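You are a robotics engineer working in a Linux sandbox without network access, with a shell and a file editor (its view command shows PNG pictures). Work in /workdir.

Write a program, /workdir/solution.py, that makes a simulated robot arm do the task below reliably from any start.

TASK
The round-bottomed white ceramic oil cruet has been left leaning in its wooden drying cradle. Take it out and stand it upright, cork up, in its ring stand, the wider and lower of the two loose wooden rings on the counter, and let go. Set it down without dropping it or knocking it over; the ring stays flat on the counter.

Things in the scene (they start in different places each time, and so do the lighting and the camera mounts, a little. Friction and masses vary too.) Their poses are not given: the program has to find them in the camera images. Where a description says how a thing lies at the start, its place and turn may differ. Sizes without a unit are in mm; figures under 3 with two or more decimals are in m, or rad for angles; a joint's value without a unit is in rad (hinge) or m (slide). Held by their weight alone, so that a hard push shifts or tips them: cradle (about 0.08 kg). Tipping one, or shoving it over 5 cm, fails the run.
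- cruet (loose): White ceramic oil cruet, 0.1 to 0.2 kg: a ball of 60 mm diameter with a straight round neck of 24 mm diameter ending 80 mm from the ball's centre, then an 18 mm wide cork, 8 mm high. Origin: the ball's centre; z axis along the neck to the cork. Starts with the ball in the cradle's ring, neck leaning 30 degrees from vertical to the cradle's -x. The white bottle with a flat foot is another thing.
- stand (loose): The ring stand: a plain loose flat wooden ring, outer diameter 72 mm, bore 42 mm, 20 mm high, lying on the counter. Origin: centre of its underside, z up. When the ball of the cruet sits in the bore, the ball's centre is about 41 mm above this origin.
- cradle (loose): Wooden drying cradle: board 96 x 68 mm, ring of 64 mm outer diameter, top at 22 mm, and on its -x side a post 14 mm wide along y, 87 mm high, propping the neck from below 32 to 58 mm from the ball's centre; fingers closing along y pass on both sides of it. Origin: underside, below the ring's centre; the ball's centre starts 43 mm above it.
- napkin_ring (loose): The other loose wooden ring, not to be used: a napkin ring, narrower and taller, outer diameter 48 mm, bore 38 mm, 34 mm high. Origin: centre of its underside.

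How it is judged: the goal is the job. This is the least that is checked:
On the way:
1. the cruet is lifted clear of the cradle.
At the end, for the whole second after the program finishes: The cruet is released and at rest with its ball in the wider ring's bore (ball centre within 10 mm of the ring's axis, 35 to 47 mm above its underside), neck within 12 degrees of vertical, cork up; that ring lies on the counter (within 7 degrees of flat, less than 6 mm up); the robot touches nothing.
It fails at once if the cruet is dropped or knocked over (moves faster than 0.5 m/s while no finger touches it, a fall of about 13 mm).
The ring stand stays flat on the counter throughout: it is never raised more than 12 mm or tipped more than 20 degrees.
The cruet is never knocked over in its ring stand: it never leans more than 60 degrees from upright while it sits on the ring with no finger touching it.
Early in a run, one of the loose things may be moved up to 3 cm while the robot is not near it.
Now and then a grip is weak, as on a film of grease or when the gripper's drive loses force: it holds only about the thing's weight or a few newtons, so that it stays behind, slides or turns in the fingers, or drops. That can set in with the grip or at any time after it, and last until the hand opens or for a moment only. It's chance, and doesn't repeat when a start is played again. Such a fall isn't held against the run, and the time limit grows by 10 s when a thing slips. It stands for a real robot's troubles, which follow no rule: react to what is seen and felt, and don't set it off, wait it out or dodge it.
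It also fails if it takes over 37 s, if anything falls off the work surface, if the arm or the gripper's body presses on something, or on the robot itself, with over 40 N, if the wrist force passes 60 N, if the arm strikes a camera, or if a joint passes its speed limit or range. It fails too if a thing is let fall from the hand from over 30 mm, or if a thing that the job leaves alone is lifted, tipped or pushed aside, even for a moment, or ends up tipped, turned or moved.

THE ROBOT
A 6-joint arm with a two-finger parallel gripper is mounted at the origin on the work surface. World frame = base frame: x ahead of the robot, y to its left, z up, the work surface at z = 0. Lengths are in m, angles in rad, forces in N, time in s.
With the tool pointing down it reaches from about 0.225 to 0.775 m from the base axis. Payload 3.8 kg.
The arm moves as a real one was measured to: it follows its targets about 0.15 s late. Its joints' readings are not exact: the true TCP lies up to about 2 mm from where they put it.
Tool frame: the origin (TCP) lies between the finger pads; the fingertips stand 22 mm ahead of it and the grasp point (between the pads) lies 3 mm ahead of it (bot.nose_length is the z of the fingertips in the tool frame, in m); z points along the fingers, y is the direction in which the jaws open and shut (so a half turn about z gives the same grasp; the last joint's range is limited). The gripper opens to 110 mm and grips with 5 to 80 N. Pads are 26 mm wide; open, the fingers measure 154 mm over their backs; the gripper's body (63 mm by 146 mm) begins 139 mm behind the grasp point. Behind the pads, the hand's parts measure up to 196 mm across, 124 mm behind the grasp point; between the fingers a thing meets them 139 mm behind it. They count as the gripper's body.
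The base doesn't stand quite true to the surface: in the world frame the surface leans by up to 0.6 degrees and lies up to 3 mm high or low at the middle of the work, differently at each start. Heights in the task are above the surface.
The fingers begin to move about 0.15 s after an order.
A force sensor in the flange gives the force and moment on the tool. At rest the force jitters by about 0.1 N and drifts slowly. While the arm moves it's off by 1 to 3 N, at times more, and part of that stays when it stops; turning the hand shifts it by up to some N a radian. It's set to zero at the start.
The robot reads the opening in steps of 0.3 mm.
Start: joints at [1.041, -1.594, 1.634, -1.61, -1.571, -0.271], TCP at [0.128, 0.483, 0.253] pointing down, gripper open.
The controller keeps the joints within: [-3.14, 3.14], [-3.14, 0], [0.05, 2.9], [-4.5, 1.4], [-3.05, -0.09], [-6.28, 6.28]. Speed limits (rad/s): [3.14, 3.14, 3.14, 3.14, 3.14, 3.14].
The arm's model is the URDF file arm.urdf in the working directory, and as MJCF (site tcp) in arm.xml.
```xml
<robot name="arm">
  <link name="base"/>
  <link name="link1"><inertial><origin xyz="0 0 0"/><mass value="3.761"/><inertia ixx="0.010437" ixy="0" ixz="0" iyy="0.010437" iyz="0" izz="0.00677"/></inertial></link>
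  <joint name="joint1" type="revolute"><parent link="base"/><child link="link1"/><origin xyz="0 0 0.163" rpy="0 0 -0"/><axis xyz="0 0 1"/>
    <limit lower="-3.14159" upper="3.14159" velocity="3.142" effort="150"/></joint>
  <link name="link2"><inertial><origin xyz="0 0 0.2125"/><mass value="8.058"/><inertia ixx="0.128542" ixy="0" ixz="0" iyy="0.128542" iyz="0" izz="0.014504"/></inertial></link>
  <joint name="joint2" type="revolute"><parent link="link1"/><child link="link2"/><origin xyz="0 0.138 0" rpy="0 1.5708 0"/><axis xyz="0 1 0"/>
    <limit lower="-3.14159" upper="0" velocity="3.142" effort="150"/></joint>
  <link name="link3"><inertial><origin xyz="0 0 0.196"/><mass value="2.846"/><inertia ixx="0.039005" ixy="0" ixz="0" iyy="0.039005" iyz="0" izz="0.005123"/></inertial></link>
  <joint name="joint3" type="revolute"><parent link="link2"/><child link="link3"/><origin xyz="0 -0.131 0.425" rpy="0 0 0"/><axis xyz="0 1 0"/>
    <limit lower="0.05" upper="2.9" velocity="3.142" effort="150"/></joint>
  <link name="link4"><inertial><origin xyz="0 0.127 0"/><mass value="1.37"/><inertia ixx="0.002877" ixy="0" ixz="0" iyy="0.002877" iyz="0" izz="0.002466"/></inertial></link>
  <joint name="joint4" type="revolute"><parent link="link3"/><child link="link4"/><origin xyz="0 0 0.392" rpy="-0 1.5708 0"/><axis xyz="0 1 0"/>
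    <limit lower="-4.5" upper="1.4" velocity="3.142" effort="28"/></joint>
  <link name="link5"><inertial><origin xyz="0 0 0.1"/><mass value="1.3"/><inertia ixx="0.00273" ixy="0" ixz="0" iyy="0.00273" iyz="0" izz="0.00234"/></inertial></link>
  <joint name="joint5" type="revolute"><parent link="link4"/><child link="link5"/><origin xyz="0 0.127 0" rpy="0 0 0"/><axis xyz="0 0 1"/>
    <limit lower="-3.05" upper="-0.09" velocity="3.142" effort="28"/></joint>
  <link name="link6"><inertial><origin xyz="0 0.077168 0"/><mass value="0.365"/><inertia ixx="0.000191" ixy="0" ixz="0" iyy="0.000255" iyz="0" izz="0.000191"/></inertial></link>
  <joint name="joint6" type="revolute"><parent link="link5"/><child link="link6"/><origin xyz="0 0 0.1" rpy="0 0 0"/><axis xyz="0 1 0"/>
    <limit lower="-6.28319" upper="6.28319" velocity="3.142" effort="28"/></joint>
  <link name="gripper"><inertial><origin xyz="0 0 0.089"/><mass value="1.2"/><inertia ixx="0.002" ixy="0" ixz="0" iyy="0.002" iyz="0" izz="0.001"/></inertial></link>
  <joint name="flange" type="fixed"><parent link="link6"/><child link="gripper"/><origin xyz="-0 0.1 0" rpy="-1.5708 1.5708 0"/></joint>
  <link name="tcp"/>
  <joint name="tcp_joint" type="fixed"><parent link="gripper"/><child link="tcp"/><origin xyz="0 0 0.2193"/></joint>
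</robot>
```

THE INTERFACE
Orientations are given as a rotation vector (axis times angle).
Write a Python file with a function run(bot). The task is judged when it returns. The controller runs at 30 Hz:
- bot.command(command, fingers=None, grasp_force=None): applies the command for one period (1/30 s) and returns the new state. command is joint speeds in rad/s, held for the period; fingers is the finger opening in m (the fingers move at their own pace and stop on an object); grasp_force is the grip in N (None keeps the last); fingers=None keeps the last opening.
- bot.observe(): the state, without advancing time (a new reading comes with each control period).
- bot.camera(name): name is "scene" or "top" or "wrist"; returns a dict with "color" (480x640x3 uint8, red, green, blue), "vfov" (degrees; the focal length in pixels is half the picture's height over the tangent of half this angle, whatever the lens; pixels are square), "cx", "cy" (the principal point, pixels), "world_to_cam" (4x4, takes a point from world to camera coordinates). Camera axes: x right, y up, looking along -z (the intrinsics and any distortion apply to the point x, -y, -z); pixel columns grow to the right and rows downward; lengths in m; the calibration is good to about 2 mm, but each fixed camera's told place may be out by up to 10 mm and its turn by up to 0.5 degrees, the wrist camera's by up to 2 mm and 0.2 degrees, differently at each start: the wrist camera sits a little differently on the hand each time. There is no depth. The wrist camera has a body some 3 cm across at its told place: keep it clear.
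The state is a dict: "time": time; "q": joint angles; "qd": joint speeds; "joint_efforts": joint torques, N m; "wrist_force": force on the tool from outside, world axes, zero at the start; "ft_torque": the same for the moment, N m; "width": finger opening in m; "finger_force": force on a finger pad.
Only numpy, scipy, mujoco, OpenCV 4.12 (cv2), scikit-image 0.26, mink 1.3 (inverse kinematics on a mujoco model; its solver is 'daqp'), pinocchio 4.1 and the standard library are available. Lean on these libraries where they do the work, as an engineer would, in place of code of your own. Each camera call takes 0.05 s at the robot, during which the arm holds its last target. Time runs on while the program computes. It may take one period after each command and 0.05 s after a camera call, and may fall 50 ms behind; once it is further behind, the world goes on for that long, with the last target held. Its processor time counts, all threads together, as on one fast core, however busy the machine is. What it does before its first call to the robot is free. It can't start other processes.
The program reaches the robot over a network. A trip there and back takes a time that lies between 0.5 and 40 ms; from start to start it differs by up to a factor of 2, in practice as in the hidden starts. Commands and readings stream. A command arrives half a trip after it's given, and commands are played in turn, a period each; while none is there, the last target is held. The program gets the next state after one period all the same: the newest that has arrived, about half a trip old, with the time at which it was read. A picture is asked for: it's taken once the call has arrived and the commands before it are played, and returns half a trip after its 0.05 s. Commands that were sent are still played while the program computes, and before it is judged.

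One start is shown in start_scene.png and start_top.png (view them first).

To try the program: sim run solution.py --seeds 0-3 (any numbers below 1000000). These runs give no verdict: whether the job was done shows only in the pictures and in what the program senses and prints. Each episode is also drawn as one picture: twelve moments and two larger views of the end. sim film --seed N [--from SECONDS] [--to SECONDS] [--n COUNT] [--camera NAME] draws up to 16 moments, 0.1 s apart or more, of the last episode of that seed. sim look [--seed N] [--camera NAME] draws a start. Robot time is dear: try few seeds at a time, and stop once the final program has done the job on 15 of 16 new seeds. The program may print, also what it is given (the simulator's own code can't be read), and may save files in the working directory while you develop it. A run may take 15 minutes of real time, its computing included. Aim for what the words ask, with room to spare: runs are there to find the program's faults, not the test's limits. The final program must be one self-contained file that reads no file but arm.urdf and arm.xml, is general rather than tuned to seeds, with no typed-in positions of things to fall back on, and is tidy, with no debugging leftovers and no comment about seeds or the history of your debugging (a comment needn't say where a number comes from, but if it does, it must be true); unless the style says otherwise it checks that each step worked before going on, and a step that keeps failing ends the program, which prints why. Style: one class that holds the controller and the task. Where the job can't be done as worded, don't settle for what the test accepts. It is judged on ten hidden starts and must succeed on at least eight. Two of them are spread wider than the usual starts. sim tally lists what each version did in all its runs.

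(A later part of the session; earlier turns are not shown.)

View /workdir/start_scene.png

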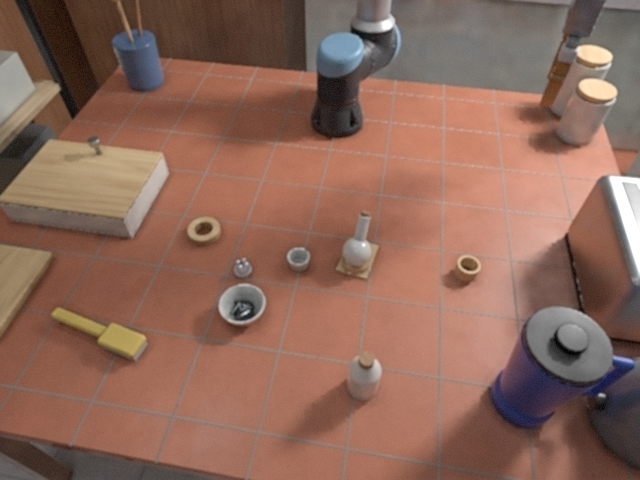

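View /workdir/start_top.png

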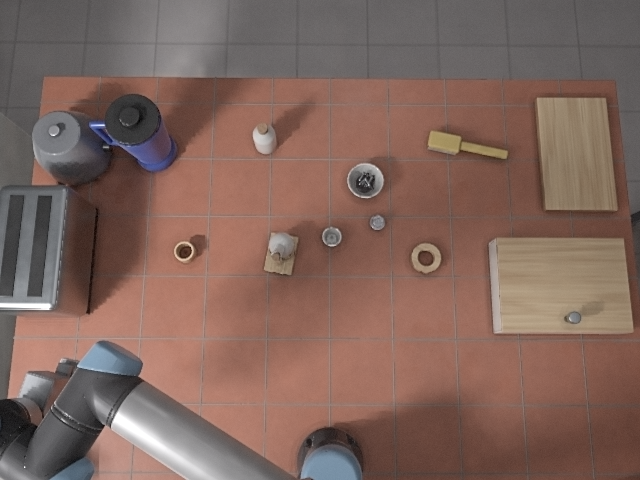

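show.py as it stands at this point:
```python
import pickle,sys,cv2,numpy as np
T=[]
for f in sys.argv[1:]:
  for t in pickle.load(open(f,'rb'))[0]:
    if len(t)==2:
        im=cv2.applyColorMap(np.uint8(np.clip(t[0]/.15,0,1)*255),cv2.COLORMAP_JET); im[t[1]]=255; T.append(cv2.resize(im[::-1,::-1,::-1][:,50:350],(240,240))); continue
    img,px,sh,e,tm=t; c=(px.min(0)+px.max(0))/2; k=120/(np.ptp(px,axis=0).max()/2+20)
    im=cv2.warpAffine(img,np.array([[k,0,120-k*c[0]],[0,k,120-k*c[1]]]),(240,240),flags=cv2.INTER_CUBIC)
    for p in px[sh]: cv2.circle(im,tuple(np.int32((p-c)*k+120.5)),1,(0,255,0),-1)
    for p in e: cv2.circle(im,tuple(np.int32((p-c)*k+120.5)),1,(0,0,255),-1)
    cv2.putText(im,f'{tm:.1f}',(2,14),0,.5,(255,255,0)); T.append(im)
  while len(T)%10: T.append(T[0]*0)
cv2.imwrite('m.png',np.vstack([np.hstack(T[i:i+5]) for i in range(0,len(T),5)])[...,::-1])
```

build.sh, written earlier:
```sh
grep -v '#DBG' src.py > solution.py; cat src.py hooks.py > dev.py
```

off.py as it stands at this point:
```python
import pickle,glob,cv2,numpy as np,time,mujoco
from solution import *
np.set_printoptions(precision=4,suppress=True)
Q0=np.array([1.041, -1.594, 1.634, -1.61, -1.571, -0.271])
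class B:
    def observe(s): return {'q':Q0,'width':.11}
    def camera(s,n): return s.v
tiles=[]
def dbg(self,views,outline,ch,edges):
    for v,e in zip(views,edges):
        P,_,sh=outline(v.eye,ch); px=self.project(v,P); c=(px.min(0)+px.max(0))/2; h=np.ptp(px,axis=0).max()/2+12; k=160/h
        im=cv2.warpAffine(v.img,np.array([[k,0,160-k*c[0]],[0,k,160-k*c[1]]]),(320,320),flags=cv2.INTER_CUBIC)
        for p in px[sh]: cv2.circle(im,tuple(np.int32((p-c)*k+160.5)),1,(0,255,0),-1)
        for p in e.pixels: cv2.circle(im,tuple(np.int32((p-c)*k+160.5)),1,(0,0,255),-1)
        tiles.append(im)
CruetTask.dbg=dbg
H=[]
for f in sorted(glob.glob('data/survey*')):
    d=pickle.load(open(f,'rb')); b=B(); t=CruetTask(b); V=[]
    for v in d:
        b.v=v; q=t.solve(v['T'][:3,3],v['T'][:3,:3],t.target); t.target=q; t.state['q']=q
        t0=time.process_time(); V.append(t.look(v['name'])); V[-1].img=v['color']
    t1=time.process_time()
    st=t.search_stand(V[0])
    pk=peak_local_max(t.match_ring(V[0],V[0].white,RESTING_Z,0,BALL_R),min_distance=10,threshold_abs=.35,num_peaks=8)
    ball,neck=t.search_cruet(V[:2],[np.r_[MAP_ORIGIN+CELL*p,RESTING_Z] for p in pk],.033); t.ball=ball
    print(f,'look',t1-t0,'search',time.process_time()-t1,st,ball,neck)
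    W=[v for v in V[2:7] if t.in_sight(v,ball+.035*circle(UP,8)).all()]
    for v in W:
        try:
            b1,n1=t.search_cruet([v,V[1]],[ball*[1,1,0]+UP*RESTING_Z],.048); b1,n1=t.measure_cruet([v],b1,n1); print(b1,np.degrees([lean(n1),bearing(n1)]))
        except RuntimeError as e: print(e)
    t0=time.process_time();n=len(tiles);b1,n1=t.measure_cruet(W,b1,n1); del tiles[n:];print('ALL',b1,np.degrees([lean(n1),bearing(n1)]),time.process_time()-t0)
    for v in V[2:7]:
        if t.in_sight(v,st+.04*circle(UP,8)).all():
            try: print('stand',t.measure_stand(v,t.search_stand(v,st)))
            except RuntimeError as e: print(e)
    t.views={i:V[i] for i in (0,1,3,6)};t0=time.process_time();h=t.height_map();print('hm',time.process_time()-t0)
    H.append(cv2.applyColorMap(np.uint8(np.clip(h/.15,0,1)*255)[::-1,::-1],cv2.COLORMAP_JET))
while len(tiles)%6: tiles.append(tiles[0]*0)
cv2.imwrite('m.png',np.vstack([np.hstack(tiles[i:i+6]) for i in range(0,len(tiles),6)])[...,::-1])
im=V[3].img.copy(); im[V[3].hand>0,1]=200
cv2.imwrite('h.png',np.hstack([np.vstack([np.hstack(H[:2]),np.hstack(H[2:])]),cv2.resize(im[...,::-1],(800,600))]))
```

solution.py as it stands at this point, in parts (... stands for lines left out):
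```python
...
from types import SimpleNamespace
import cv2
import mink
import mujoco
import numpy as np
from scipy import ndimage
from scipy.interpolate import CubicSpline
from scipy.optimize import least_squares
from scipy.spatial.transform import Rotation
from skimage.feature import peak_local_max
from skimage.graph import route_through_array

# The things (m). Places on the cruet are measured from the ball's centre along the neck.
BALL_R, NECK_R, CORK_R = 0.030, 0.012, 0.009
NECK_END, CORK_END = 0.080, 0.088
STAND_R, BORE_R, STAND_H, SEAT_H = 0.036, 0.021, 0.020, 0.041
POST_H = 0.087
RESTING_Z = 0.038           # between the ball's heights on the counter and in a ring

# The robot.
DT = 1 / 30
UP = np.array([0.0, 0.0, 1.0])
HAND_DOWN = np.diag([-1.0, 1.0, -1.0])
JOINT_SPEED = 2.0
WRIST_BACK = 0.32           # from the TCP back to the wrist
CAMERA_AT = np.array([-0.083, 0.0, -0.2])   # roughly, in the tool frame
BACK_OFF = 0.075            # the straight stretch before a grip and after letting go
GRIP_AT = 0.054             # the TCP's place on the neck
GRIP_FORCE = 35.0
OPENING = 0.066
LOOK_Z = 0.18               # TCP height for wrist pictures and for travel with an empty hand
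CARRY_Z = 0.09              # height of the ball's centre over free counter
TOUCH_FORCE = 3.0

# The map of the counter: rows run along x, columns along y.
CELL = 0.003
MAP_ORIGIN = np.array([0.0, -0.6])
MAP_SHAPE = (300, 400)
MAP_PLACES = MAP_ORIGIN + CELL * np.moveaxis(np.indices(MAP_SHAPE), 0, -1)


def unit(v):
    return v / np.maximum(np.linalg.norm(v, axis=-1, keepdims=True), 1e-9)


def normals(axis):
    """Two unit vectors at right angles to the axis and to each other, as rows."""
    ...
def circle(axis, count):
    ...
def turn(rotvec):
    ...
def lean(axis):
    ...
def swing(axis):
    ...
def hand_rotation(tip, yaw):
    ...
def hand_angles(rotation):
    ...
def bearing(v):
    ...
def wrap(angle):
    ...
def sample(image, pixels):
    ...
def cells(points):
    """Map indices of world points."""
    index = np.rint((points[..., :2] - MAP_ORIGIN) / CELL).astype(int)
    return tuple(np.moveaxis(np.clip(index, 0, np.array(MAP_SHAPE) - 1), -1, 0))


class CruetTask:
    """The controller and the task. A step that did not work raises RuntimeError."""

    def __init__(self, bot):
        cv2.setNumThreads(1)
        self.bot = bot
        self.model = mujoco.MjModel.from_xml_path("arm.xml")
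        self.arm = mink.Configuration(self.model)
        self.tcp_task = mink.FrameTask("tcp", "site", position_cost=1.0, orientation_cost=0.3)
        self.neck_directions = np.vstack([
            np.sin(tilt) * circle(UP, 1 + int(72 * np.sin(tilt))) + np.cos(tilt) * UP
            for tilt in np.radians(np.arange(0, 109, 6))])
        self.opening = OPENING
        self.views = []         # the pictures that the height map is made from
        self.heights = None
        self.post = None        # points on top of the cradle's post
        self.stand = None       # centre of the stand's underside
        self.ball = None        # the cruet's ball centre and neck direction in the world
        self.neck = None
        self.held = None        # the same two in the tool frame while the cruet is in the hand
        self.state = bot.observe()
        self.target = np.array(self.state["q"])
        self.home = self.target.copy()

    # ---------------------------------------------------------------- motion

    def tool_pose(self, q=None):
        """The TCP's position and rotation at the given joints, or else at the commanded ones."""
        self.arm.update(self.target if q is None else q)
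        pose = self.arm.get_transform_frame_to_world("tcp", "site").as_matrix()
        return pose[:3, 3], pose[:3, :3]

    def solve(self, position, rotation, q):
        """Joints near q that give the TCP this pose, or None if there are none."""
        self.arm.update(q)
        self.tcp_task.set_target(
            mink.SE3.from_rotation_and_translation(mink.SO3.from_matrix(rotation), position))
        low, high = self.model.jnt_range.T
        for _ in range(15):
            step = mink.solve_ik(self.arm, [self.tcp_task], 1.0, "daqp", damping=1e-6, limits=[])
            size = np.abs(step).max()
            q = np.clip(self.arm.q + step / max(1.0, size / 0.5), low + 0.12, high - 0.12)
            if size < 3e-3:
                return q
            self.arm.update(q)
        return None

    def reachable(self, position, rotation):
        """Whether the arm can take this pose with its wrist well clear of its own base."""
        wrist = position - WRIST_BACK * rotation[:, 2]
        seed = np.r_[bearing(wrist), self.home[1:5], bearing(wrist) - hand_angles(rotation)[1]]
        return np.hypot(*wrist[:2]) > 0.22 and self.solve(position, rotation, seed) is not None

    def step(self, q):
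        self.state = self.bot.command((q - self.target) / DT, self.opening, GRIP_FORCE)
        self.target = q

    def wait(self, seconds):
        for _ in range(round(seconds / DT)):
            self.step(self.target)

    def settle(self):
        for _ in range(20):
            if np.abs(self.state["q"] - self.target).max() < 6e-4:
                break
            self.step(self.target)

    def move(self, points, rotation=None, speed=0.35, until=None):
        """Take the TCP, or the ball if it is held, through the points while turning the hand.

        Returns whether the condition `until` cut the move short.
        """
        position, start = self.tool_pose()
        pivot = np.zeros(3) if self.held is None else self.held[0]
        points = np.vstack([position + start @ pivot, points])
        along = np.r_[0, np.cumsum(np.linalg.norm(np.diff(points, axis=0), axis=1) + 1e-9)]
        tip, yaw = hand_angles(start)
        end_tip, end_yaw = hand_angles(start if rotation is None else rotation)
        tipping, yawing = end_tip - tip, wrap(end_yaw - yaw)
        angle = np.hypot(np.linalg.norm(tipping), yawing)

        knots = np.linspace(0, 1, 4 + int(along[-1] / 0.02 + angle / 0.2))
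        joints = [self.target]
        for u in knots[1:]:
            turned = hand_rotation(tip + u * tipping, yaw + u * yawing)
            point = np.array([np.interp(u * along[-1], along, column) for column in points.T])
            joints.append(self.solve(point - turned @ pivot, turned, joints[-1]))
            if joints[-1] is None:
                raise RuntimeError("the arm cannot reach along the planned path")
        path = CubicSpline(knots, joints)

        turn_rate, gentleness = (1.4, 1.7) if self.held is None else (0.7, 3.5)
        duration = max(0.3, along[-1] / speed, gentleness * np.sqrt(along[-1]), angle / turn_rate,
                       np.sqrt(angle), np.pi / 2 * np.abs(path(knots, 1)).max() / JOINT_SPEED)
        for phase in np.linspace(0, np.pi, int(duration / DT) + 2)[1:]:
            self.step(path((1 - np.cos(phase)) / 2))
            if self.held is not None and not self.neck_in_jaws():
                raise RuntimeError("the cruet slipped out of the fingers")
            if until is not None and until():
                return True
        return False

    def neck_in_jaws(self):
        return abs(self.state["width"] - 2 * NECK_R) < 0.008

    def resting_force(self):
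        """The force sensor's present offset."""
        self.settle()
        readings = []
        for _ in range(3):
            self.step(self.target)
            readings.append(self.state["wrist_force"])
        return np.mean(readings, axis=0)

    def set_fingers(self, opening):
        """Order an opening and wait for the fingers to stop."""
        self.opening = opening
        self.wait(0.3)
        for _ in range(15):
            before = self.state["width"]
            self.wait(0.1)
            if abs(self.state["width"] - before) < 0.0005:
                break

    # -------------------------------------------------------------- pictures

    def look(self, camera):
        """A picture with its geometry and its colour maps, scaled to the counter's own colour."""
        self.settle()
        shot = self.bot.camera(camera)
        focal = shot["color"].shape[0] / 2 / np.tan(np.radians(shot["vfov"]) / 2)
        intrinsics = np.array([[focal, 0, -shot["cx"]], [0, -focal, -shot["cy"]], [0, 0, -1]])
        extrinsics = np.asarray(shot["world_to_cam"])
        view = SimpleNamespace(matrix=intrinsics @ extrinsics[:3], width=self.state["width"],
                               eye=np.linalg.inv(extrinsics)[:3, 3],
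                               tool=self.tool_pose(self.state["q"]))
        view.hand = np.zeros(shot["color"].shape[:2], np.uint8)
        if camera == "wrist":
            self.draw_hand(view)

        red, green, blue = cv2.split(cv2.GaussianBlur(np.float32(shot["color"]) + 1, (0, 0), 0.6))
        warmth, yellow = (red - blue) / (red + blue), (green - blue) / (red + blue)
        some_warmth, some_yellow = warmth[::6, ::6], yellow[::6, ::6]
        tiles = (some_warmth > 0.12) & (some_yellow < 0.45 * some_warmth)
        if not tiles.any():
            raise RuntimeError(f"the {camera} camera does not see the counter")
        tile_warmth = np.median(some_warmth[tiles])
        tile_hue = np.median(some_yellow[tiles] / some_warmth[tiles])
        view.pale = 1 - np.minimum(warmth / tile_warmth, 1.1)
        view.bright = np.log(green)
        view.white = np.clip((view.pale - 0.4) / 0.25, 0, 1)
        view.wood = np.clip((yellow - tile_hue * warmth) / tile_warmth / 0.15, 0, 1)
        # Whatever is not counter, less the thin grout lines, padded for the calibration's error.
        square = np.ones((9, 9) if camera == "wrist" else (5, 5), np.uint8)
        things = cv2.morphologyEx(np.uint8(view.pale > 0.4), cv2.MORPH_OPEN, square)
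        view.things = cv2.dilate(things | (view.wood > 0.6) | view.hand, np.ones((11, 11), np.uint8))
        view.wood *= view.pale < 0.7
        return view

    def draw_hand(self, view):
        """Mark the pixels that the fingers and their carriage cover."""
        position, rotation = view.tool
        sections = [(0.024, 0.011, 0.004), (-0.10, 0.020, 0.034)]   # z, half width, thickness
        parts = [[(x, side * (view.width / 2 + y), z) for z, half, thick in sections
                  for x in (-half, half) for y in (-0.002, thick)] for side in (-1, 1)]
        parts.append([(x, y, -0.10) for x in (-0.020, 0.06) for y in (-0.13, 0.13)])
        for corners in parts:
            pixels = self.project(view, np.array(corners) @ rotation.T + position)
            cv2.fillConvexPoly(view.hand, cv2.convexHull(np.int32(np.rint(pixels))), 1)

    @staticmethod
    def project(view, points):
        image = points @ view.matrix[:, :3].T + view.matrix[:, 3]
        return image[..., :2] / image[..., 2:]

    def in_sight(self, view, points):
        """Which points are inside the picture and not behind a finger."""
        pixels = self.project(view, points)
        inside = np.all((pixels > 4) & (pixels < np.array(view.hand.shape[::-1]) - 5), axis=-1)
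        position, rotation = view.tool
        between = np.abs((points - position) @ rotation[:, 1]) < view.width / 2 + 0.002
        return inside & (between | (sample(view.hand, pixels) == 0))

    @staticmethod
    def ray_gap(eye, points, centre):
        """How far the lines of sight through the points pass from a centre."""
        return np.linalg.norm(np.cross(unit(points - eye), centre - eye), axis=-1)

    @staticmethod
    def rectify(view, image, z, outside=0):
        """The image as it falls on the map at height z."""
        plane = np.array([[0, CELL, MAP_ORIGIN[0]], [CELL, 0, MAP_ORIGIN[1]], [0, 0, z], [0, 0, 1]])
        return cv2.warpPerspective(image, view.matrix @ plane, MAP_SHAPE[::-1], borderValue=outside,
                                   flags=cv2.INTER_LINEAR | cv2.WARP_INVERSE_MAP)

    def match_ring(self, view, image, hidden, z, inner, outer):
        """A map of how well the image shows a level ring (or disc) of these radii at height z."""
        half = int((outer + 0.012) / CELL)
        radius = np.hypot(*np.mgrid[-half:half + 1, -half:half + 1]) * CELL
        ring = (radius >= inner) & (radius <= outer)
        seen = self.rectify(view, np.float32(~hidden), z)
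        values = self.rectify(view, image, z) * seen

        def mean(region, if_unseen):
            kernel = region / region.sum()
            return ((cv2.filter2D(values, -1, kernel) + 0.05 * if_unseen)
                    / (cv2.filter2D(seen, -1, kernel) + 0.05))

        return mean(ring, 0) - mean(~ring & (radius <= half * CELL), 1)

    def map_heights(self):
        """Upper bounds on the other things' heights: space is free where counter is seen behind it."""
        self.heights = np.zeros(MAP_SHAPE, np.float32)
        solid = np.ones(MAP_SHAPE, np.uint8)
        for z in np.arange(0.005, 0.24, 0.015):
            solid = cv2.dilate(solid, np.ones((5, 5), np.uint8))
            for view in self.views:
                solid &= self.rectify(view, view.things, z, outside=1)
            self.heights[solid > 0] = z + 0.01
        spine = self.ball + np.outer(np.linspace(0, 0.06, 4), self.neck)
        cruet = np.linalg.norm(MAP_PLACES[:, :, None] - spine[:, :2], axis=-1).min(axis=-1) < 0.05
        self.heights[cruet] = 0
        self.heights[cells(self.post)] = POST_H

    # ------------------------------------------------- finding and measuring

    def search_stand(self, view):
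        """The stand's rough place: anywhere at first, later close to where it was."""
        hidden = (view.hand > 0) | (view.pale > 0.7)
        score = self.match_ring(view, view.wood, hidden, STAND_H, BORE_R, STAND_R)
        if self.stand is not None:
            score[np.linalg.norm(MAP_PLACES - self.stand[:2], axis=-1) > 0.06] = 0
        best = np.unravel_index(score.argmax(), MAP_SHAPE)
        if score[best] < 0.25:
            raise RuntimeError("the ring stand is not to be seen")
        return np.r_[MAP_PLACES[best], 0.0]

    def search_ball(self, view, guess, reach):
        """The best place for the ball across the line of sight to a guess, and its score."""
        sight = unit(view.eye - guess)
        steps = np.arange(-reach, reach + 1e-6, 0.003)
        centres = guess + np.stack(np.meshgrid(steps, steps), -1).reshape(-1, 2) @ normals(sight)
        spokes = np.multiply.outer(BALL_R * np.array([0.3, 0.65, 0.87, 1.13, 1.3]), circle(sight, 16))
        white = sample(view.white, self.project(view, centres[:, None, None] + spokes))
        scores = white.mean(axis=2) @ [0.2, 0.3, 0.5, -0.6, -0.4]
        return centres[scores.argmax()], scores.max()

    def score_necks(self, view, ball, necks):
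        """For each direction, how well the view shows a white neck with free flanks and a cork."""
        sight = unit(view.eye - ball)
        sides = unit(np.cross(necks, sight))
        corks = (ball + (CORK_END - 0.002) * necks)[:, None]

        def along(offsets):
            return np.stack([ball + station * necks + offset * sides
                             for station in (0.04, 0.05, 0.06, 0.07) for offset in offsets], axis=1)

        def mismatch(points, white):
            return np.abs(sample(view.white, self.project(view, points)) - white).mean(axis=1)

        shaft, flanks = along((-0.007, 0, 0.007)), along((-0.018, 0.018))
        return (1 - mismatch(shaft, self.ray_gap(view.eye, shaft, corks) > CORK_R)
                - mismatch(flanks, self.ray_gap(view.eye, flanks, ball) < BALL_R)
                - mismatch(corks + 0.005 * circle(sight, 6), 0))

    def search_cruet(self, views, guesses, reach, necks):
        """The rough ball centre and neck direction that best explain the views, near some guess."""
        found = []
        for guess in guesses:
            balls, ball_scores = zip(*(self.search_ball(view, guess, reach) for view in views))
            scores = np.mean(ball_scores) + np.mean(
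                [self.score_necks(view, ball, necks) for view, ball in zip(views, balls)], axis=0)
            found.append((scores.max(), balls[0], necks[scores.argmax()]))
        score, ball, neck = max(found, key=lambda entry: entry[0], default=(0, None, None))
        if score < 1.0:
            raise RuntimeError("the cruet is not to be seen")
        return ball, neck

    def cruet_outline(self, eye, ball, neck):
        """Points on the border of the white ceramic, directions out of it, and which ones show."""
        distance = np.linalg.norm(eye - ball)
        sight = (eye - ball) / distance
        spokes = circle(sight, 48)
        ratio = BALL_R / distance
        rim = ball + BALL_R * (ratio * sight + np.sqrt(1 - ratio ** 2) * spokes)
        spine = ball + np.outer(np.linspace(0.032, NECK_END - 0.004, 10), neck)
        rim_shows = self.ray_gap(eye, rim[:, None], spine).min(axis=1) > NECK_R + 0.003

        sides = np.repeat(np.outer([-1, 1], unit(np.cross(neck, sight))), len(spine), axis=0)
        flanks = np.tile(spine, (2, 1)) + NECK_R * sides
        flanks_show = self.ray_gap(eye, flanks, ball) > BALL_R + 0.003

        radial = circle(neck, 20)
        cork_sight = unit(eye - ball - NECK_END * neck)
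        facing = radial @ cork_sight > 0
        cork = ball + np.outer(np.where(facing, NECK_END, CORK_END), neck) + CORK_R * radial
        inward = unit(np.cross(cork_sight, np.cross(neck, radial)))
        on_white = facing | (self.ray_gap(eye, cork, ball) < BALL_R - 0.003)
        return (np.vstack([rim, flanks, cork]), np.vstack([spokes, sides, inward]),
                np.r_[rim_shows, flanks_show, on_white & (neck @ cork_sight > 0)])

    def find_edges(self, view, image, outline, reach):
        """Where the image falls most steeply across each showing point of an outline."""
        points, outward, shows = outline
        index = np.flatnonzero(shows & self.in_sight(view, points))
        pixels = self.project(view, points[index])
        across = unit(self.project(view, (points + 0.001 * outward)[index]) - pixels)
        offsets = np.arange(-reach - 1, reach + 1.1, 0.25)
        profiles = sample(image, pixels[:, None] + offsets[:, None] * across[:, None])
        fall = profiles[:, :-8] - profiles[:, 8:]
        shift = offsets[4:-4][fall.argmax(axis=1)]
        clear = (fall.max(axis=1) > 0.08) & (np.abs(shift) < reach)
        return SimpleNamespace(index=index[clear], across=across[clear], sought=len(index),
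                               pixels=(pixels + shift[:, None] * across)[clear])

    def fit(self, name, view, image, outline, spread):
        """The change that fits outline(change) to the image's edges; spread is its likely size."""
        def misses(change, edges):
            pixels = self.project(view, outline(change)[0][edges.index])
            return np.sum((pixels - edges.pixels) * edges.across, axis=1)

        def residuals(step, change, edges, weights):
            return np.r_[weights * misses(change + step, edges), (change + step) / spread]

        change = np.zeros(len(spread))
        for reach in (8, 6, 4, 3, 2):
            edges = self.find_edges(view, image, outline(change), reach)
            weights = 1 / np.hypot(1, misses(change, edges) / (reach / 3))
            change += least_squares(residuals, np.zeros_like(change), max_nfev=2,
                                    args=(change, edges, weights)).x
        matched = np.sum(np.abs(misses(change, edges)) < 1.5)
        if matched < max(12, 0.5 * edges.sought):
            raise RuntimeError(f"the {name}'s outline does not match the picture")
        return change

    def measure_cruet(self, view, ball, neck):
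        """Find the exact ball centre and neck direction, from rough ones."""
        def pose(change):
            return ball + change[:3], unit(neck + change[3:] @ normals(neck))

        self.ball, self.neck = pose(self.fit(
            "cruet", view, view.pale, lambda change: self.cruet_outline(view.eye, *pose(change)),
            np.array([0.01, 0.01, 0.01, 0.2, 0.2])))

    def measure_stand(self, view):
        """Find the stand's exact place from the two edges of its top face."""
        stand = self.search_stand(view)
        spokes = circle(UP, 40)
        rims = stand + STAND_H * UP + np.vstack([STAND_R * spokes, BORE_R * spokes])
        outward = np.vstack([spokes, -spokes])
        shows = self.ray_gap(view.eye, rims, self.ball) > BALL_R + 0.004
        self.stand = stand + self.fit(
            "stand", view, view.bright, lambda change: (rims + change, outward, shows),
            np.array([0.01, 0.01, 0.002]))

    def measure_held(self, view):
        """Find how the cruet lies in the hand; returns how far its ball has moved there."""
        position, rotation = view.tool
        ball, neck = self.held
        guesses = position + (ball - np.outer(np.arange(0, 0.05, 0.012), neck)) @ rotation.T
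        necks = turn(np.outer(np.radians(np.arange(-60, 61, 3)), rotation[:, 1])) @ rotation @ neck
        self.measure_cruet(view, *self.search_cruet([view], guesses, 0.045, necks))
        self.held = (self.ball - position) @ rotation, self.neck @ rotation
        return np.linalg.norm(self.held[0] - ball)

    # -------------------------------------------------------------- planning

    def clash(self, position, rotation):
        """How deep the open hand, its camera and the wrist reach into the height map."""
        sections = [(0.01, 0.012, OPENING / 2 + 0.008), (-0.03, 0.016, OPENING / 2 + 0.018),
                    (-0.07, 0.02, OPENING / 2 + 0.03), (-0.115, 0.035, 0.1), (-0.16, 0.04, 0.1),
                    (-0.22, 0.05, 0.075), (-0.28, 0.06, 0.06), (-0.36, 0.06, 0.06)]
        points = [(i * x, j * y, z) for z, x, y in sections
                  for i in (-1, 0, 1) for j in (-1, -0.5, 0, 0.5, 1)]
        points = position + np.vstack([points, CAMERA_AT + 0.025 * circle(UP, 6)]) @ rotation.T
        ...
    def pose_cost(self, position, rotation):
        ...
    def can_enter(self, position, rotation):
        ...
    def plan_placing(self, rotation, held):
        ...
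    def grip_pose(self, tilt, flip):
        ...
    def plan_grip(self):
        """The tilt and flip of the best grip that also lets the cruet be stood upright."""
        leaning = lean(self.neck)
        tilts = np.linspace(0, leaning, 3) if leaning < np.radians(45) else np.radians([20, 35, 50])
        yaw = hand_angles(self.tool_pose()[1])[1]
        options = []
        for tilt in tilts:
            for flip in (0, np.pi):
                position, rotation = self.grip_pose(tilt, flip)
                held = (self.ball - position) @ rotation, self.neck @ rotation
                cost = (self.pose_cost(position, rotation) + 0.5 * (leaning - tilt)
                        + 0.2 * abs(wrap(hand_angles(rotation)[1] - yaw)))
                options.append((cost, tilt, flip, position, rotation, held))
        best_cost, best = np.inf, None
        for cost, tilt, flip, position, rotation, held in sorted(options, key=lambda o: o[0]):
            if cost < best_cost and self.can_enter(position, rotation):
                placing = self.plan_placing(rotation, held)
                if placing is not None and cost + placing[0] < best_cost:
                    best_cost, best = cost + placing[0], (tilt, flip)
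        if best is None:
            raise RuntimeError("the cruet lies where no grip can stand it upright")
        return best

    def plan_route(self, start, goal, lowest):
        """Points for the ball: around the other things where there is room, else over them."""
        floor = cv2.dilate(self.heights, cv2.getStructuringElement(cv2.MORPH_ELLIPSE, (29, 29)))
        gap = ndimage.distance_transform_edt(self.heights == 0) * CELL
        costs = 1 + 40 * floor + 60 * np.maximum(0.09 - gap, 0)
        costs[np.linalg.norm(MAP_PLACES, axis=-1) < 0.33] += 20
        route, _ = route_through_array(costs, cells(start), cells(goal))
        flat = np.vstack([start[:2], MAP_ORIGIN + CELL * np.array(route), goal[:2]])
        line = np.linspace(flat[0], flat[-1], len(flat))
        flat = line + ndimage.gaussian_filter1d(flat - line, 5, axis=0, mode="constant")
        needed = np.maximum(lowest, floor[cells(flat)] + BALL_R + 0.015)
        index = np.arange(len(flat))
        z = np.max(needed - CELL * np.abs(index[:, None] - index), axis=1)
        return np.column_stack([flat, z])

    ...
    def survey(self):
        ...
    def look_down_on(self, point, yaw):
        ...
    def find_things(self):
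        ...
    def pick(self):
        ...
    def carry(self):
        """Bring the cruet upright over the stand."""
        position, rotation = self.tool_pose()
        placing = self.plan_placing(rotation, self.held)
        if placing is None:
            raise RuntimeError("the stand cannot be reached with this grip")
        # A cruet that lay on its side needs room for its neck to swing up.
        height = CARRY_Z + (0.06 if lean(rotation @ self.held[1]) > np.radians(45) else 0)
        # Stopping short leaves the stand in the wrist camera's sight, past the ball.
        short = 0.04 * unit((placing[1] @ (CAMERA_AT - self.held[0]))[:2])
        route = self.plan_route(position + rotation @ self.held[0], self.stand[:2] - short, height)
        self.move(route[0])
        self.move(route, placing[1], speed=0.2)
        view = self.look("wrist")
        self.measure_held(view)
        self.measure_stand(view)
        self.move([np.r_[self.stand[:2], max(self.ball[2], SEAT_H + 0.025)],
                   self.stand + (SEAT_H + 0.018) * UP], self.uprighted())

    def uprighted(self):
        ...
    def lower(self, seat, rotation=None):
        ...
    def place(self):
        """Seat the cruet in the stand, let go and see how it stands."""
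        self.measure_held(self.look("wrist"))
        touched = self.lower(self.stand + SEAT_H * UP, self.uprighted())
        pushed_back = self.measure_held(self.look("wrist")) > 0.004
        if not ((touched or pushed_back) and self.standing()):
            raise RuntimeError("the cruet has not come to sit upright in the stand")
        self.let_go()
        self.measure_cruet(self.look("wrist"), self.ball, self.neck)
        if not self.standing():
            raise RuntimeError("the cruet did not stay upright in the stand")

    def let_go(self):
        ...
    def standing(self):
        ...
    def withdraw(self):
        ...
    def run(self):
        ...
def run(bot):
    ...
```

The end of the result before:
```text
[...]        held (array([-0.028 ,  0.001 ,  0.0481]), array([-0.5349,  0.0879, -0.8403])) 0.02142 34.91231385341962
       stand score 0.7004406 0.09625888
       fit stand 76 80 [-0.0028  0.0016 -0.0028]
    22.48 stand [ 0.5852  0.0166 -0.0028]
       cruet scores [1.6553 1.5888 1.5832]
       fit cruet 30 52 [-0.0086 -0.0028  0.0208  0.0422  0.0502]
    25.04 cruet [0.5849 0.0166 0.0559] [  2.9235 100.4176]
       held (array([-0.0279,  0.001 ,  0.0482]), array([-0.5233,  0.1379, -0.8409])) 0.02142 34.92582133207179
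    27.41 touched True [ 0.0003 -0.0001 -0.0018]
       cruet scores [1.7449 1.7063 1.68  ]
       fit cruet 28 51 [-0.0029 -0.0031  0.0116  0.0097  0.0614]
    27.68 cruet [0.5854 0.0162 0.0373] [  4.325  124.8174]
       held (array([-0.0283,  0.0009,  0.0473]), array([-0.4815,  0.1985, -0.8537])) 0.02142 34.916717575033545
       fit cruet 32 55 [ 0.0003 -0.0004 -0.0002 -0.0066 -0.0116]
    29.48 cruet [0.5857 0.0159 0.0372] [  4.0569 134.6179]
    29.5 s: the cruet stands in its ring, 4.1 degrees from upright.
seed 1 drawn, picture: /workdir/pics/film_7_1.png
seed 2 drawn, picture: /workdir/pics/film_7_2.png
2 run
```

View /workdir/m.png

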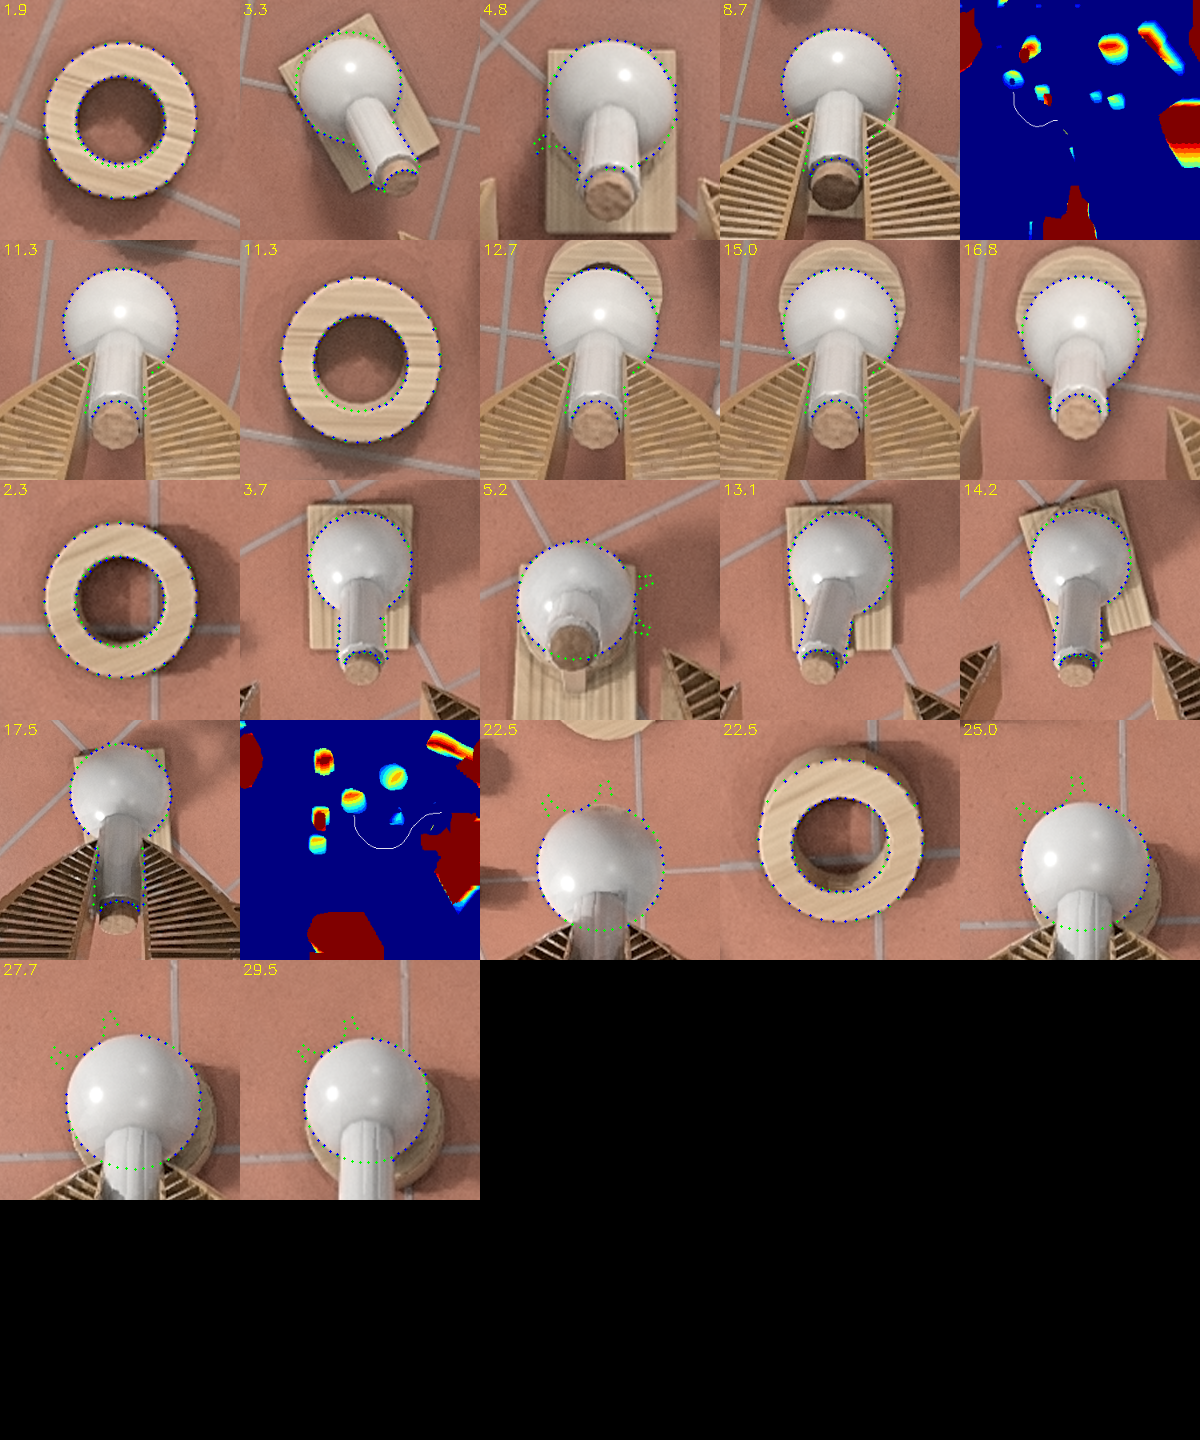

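```bash
cd /workdir; cat > ed.py <<'E'
s=open('src.py').read()
def rep(a,b):
    global s
    assert s.count(a)==1,(s.count(a),a)
    s=s.replace(a,b)
def between(a,b,new):
    global s
    i=s.index(a); j=s.index(b,i) if b else len(s); s=s[:i]+new+s[j:]
def save(): open('src.py','w').write(s)
E
python - <<'E'
from ed import *
between("    def score_necks","    def search_cruet",'''    def score_necks(self, view, ball, necks):
        """For each direction, how much more of the picture a neck explains than the ball alone.

        The unit is the area of the whole neck seen from the side.
        """
        sights = unit(view.eye - ball - GRIP_AT * necks)
        sides = np.cross(necks, sights)
        length = np.linalg.norm(sides, axis=1)
        spine = ball + np.linspace(0.032, NECK_END, 9)[:, None] * necks[:, None]
        corks = (ball + (CORK_END - 0.003) * necks)[:, None]

        def beside(offsets):
            return np.hstack([spine + offset * unit(sides)[:, None] for offset in offsets])

        def read(points):
            return (sample(view.white, self.project(view, points)),
                    self.ray_gap(view.eye, points, ball) > BALL_R)

        shaft = beside((-0.009, 0, 0.009))
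        white, off_ball = read(shaft)
        off_cork = self.ray_gap(view.eye, shaft, corks) > CORK_R
        score = length * np.mean((2 * white - 1) * (off_ball & off_cork), axis=1)
        white, off_ball = read(beside((-0.018, 0.018)))
        score -= length * np.mean(white * off_ball, axis=1)
        white, off_ball = read(corks + 0.006 * circle(unit(view.eye - ball), 8))
        return score + 0.25 * np.mean(np.where(off_ball, -white, 1 - 2 * white), axis=1)

''')
rep("        if score < 1.0:","        if score < 0.6:")
rep("        return np.linalg.norm(np.cross(unit(points - eye), centre - eye), axis=-1)",'''        rays, offset = points - eye, centre - eye
        return np.sqrt(np.abs(dot(offset, offset) - dot(rays, offset) ** 2 / dot(rays, rays)))''')
rep("def unit(v):",'''def dot(a, b):
    return np.einsum("...i,...i", a, b)


def unit(v):''')
between("        # Whatever is not counter","        view.wood *=",'''        # What is not counter, less the thin grout lines, padded for the calibration's error.
        square = np.ones((9, 9) if camera == "wrist" else (5, 5), np.uint8)
        padding = np.ones((11, 11), np.uint8)
        not_wood = cv2.morphologyEx(np.uint8(view.pale > 0.55), cv2.MORPH_OPEN, square) | view.hand
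        view.tall_things = cv2.dilate(not_wood, padding)
        view.things = cv2.dilate(not_wood | (view.wood > 0.6), padding)
''')
between("    def map_heights","    # ------------------------------------------------- finding",'''    def map_heights(self):
        """Upper bounds on the other things' heights: space is free where counter is seen behind it.

        Wooden things are taken to be no higher than the cradle's post.
        """
        self.heights = np.zeros(MAP_SHAPE, np.float32)
        solid = np.ones(MAP_SHAPE, np.uint8)
        for z in np.arange(0.005, 0.24, 0.015):
            solid = cv2.dilate(solid, np.ones((3, 3), np.uint8))
            for view in self.views:
                solid &= self.rectify(view, view.things if z < POST_H else view.tall_things, z, 1)
            self.heights[solid > 0] = z + 0.01
        # Rub out the cruet, and the ring that it sits in unless it has fallen over.
        radii = [0.045, 0.028, 0.028, 0.025] if lean(self.neck) > FALLEN else [0.06] * 4
        for station, radius in zip((0, 0.04, 0.06, NECK_END), radii):
            centre = self.ball + station * self.neck
            self.heights[np.linalg.norm(MAP_PLACES - centre[:2], axis=-1) < radius] = 0
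        self.heights[cells(self.post)] = POST_H

''')
import ed
ed.s=ed.s.replace("np.radians(45)","FALLEN")
rep("POST_H = 0.087\n","POST_H = 0.087\nFALLEN = np.radians(50)     # a cruet that leans more than this lies on its side\n")
rep("OPENING = 0.066","OPENING = 0.058")
rep("        return abs(self.state[\"width\"] - 2 * NECK_R) < 0.008","        return CORK_R < self.state[\"width\"] < 2 * NECK_R + 0.008")
between("    def measure_held","    # -------------------------------------------------------------- planning",'''    def measure_held(self, view):
        """Find how the cruet lies in the hand; returns its shift there across the line of sight."""
        position, rotation = view.tool
        ball, neck = position + rotation @ self.held[0], rotation @ self.held[1]
        guesses = ball - np.outer(np.arange(0, 0.05, 0.012), neck)
        necks = turn(np.outer(np.radians(np.arange(-60, 61, 2)), rotation[:, 1])) @ neck
        necks = necks[necks @ (view.eye - ball) > 0]
        self.measure_cruet(view, *self.search_cruet([view], guesses, 0.045, necks))
        self.held = (self.ball - position) @ rotation, unit(self.neck @ rotation * [1, 0, 1])
        shift = max(self.ray_gap(view.eye, self.ball + station * self.neck, ball + station * neck)
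                    for station in (0, NECK_END))
        print('   held', self.held, self.state['width'], self.state['finger_force'], 'shift', shift) #DBG
        return shift

''')
rep("needed = np.maximum(lowest, floor[cells(flat)] + BALL_R + 0.015)","needed = np.clip(floor[cells(flat)] + BALL_R + 0.01, lowest, LOOK_Z)")
rep('''        floor = cv2.dilate(self.heights, cv2''','''        at_stand = np.linalg.norm(MAP_PLACES - self.stand[:2], axis=-1) < STAND_R + 0.012
        heights = self.heights * ~at_stand
        floor = cv2.dilate(heights, cv2''')
rep("distance_transform_edt(self.heights == 0)","distance_transform_edt(heights == 0)")
rep('''self.neck @ rotation

        # The post overhangs the ball, so the way out of the cradle slants away from it.
        seat = self.ball
        clear = seat + np.r_[-0.016 * unit(self.neck[:2]), 0.028]
        self.move(clear, speed=0.035)
        if self.measure_held(self.look("wrist")) > 0.009:
            self.lower(seat)
''','''self.neck @ rotation
        self.measure_held(self.look("wrist"))

        # The post overhangs the ball, so the way out of the cradle slants away from it.
        seat, away = self.ball, unit(self.neck * [-1, -1, 0])
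        self.move(seat + 0.016 * away + 0.028 * UP, speed=0.035)
        if self.measure_held(self.look("wrist")) > SLIP:
            self.lower(seat + 0.003 * away)
            self.let_go()
''')
rep('''self.look("wrist")) > 0.004''','''self.look("wrist")) > SLIP''')
rep("TOUCH_FORCE = 3.0\n","TOUCH_FORCE = 3.0\nSLIP = 0.002                # a shift in the hand beyond what measuring scatters by\n")
save()
E
sh build.sh
cat > off.py <<'E'
import pickle,glob,cv2,numpy as np,time
from dev import *
Q0=np.array([1.041, -1.594, 1.634, -1.61, -1.571, -0.271])
class B:
    nose_length=.022
    def observe(s): return {'q':Q0,'width':.11,'time':0}
    def camera(s,n): return s.last
def views(t,shots):
    V=[]
    for c,v,st in shots:
        t.bot.last=v; t.state=st; t.target=st['q']; V.append(t.look(c)); V[-1].c=c; V[-1].st=st
    return V
if __name__=='__main__':
  for f in sorted(glob.glob('data/survey*')):
    d=pickle.load(open(f,'rb')); t=Dev(B()); V=views(t,[(v['name'],v,t.state) for v in d[:2]])
    it=iter(V); t.look=lambda c: next(it); t0=time.process_time(); t.survey(); print(t.ball,t.neck,time.process_time()-t0)
  for f,G in (('data/run_88737.758.pkl',[None,(.434,.08,.038),(.434,.08,.04),(.451,.083,.07),(.55,.25,.085),(.617,.243,.057),(.617,.243,.04),(.617,.243,.04)]),
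            ('data/run_88737.759.pkl',[None,(.53,-.29,.038),(.53,-.29,.038),(.53,-.29,.038),(.53,-.29,.038),(.55,-.306,.067),(.54,.02,.119),(.585,.016,.056),(.585,.016,.04),(.585,.016,.04)])):
    t=Dev(B()); V=[v for v in views(t,pickle.load(open(f,'rb'))[2]) if v.c=='wrist']
    for v,g in zip(V,G):
        if g:
            t.state=v.st
            t.measure_cruet(v,*t.search_cruet([v],[np.array(g)],.036,t.neck_directions[t.neck_directions[:,2]>.5]))
  pickle.dump((t.tiles,),open('t.pkl','wb'))
E
python off.py; python show.py t.pkl
```

View /workdir/m.png

```text
   cruet scores [1.179  0.6946 0.6258]
   stand score 0.47046816 0.29831922
[ 0.5491 -0.2911  0.0373] [-0.4698  0.171   0.866 ] 0.14748550999999988
   cruet scores [1.1039 0.6071 0.5417]
   stand score 0.41176257 0.29296368
[ 0.549 -0.027  0.038] [-0.4698 -0.171   0.866 ] 0.14404991999999983
   cruet scores [1.2847 0.6251 0.5991]
   stand score 0.497 0.31620574
[0.429 0.093 0.038] [-0.383  -0.3214  0.866 ] 0.1450580399999999
   cruet scores [1.1744 0.6176 0.5277]
   stand score 0.46781906 0.29262775
[ 0.669 -0.147  0.038] [-0.549  0.21   0.809] 0.14421843
   cruet scores [1.1508]
   fit cruet 44 61 [-0.001   0.0006  0.0027  0.0135 -0.0338]
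3.27 cruet [0.433  0.0806 0.0407] [  30.7098 -136.1226]
   cruet scores [0.9642]
   fit cruet 44 56 [ 0.0006  0.0001  0.0047  0.0116 -0.0144]
4.81 cruet [0.4316 0.0771 0.0442] [  30.0389 -137.8784]
   cruet scores [1.0109]
   fit cruet 41 48 [-0.0028 -0.      0.0042  0.0319 -0.0037]
8.67 cruet [0.4512 0.083  0.0743] [  28.2438 -168.8943]
   cruet scores [0.975]
   fit cruet 45 49 [-0.0016  0.0024  0.0006  0.061  -0.0059]
11.33 cruet [0.5511 0.2493 0.0844] [   2.5303 -172.2878]
   cruet scores [0.9703]
   fit cruet 42 49 [ 0.0009 -0.0003  0.0002  0.0027 -0.    ]
12.69 cruet [0.6179 0.2427 0.0572] [ 0.1545 -0.7   ]
   cruet scores [0.9634]
   fit cruet 41 49 [ 0.0005 -0.0003 -0.0016  0.012   0.0008]
15.03 cruet [0.6175 0.2427 0.0384] [0.6864 3.9723]
   cruet scores [0.9836]
   fit cruet 49 55 [ 0.0003 -0.0006 -0.001   0.0187 -0.0082]
16.79 cruet [0.6173 0.2424 0.039 ] [  1.1674 -23.5961]
   cruet scores [1.121]
   fit cruet 50 66 [-0.0012 -0.0014  0.0016  0.099  -0.0298]
3.74 cruet [ 0.5318 -0.2914  0.0393] [ 36.1779 152.7306]
   cruet scores [0.938]
   fit cruet 43 48 [-0.0008 -0.0021 -0.0009  0.0169  0.0699]
5.22 cruet [ 0.5321 -0.292   0.0379] [ 30.7055 151.978 ]
   cruet scores [1.1892]
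   fit cruet 59 63 [-0.001  -0.      0.0047  0.0079  0.0206]
13.07 cruet [ 0.5379 -0.296   0.0411] [ 30.4306 137.6411]
   cruet scores [1.2215]
   fit cruet 56 63 [-0.0007  0.0004  0.0035  0.0415 -0.0826]
14.22 cruet [ 0.5382 -0.2955  0.0394] [ 30.9906 136.9983]
   cruet scores [1.1023]
   fit cruet 51 65 [ 0.0008 -0.0002 -0.0001  0.0378 -0.0936]
17.49 cruet [ 0.5508 -0.3062  0.0669] [ 30.7197 138.1691]
   cruet scores [0.9025]
   fit cruet 31 51 [ 0.0001 -0.0005 -0.      0.0545 -0.0181]
22.48 cruet [0.5402 0.0225 0.1191] [63.2107 -6.5212]
   cruet scores [1.0371]
   fit cruet 44 56 [-0.003  -0.0023 -0.0009  0.0958  0.0369]
25.04 cruet [0.5848 0.0166 0.0564] [  54.286  -172.9902]
   cruet scores [0.9383]
   fit cruet 55 61 [ 0.0031  0.0001 -0.0012 -0.1409  0.0282]
27.68 cruet [0.5853 0.0162 0.0378] [  61.7039 -174.0848]
   cruet scores [1.0096]
   fit cruet 57 63 [ 0.0006 -0.0001 -0.0026 -0.0514  0.0533]
29.48 cruet [0.5856 0.0159 0.0374] [  62.507  -175.3199]
```

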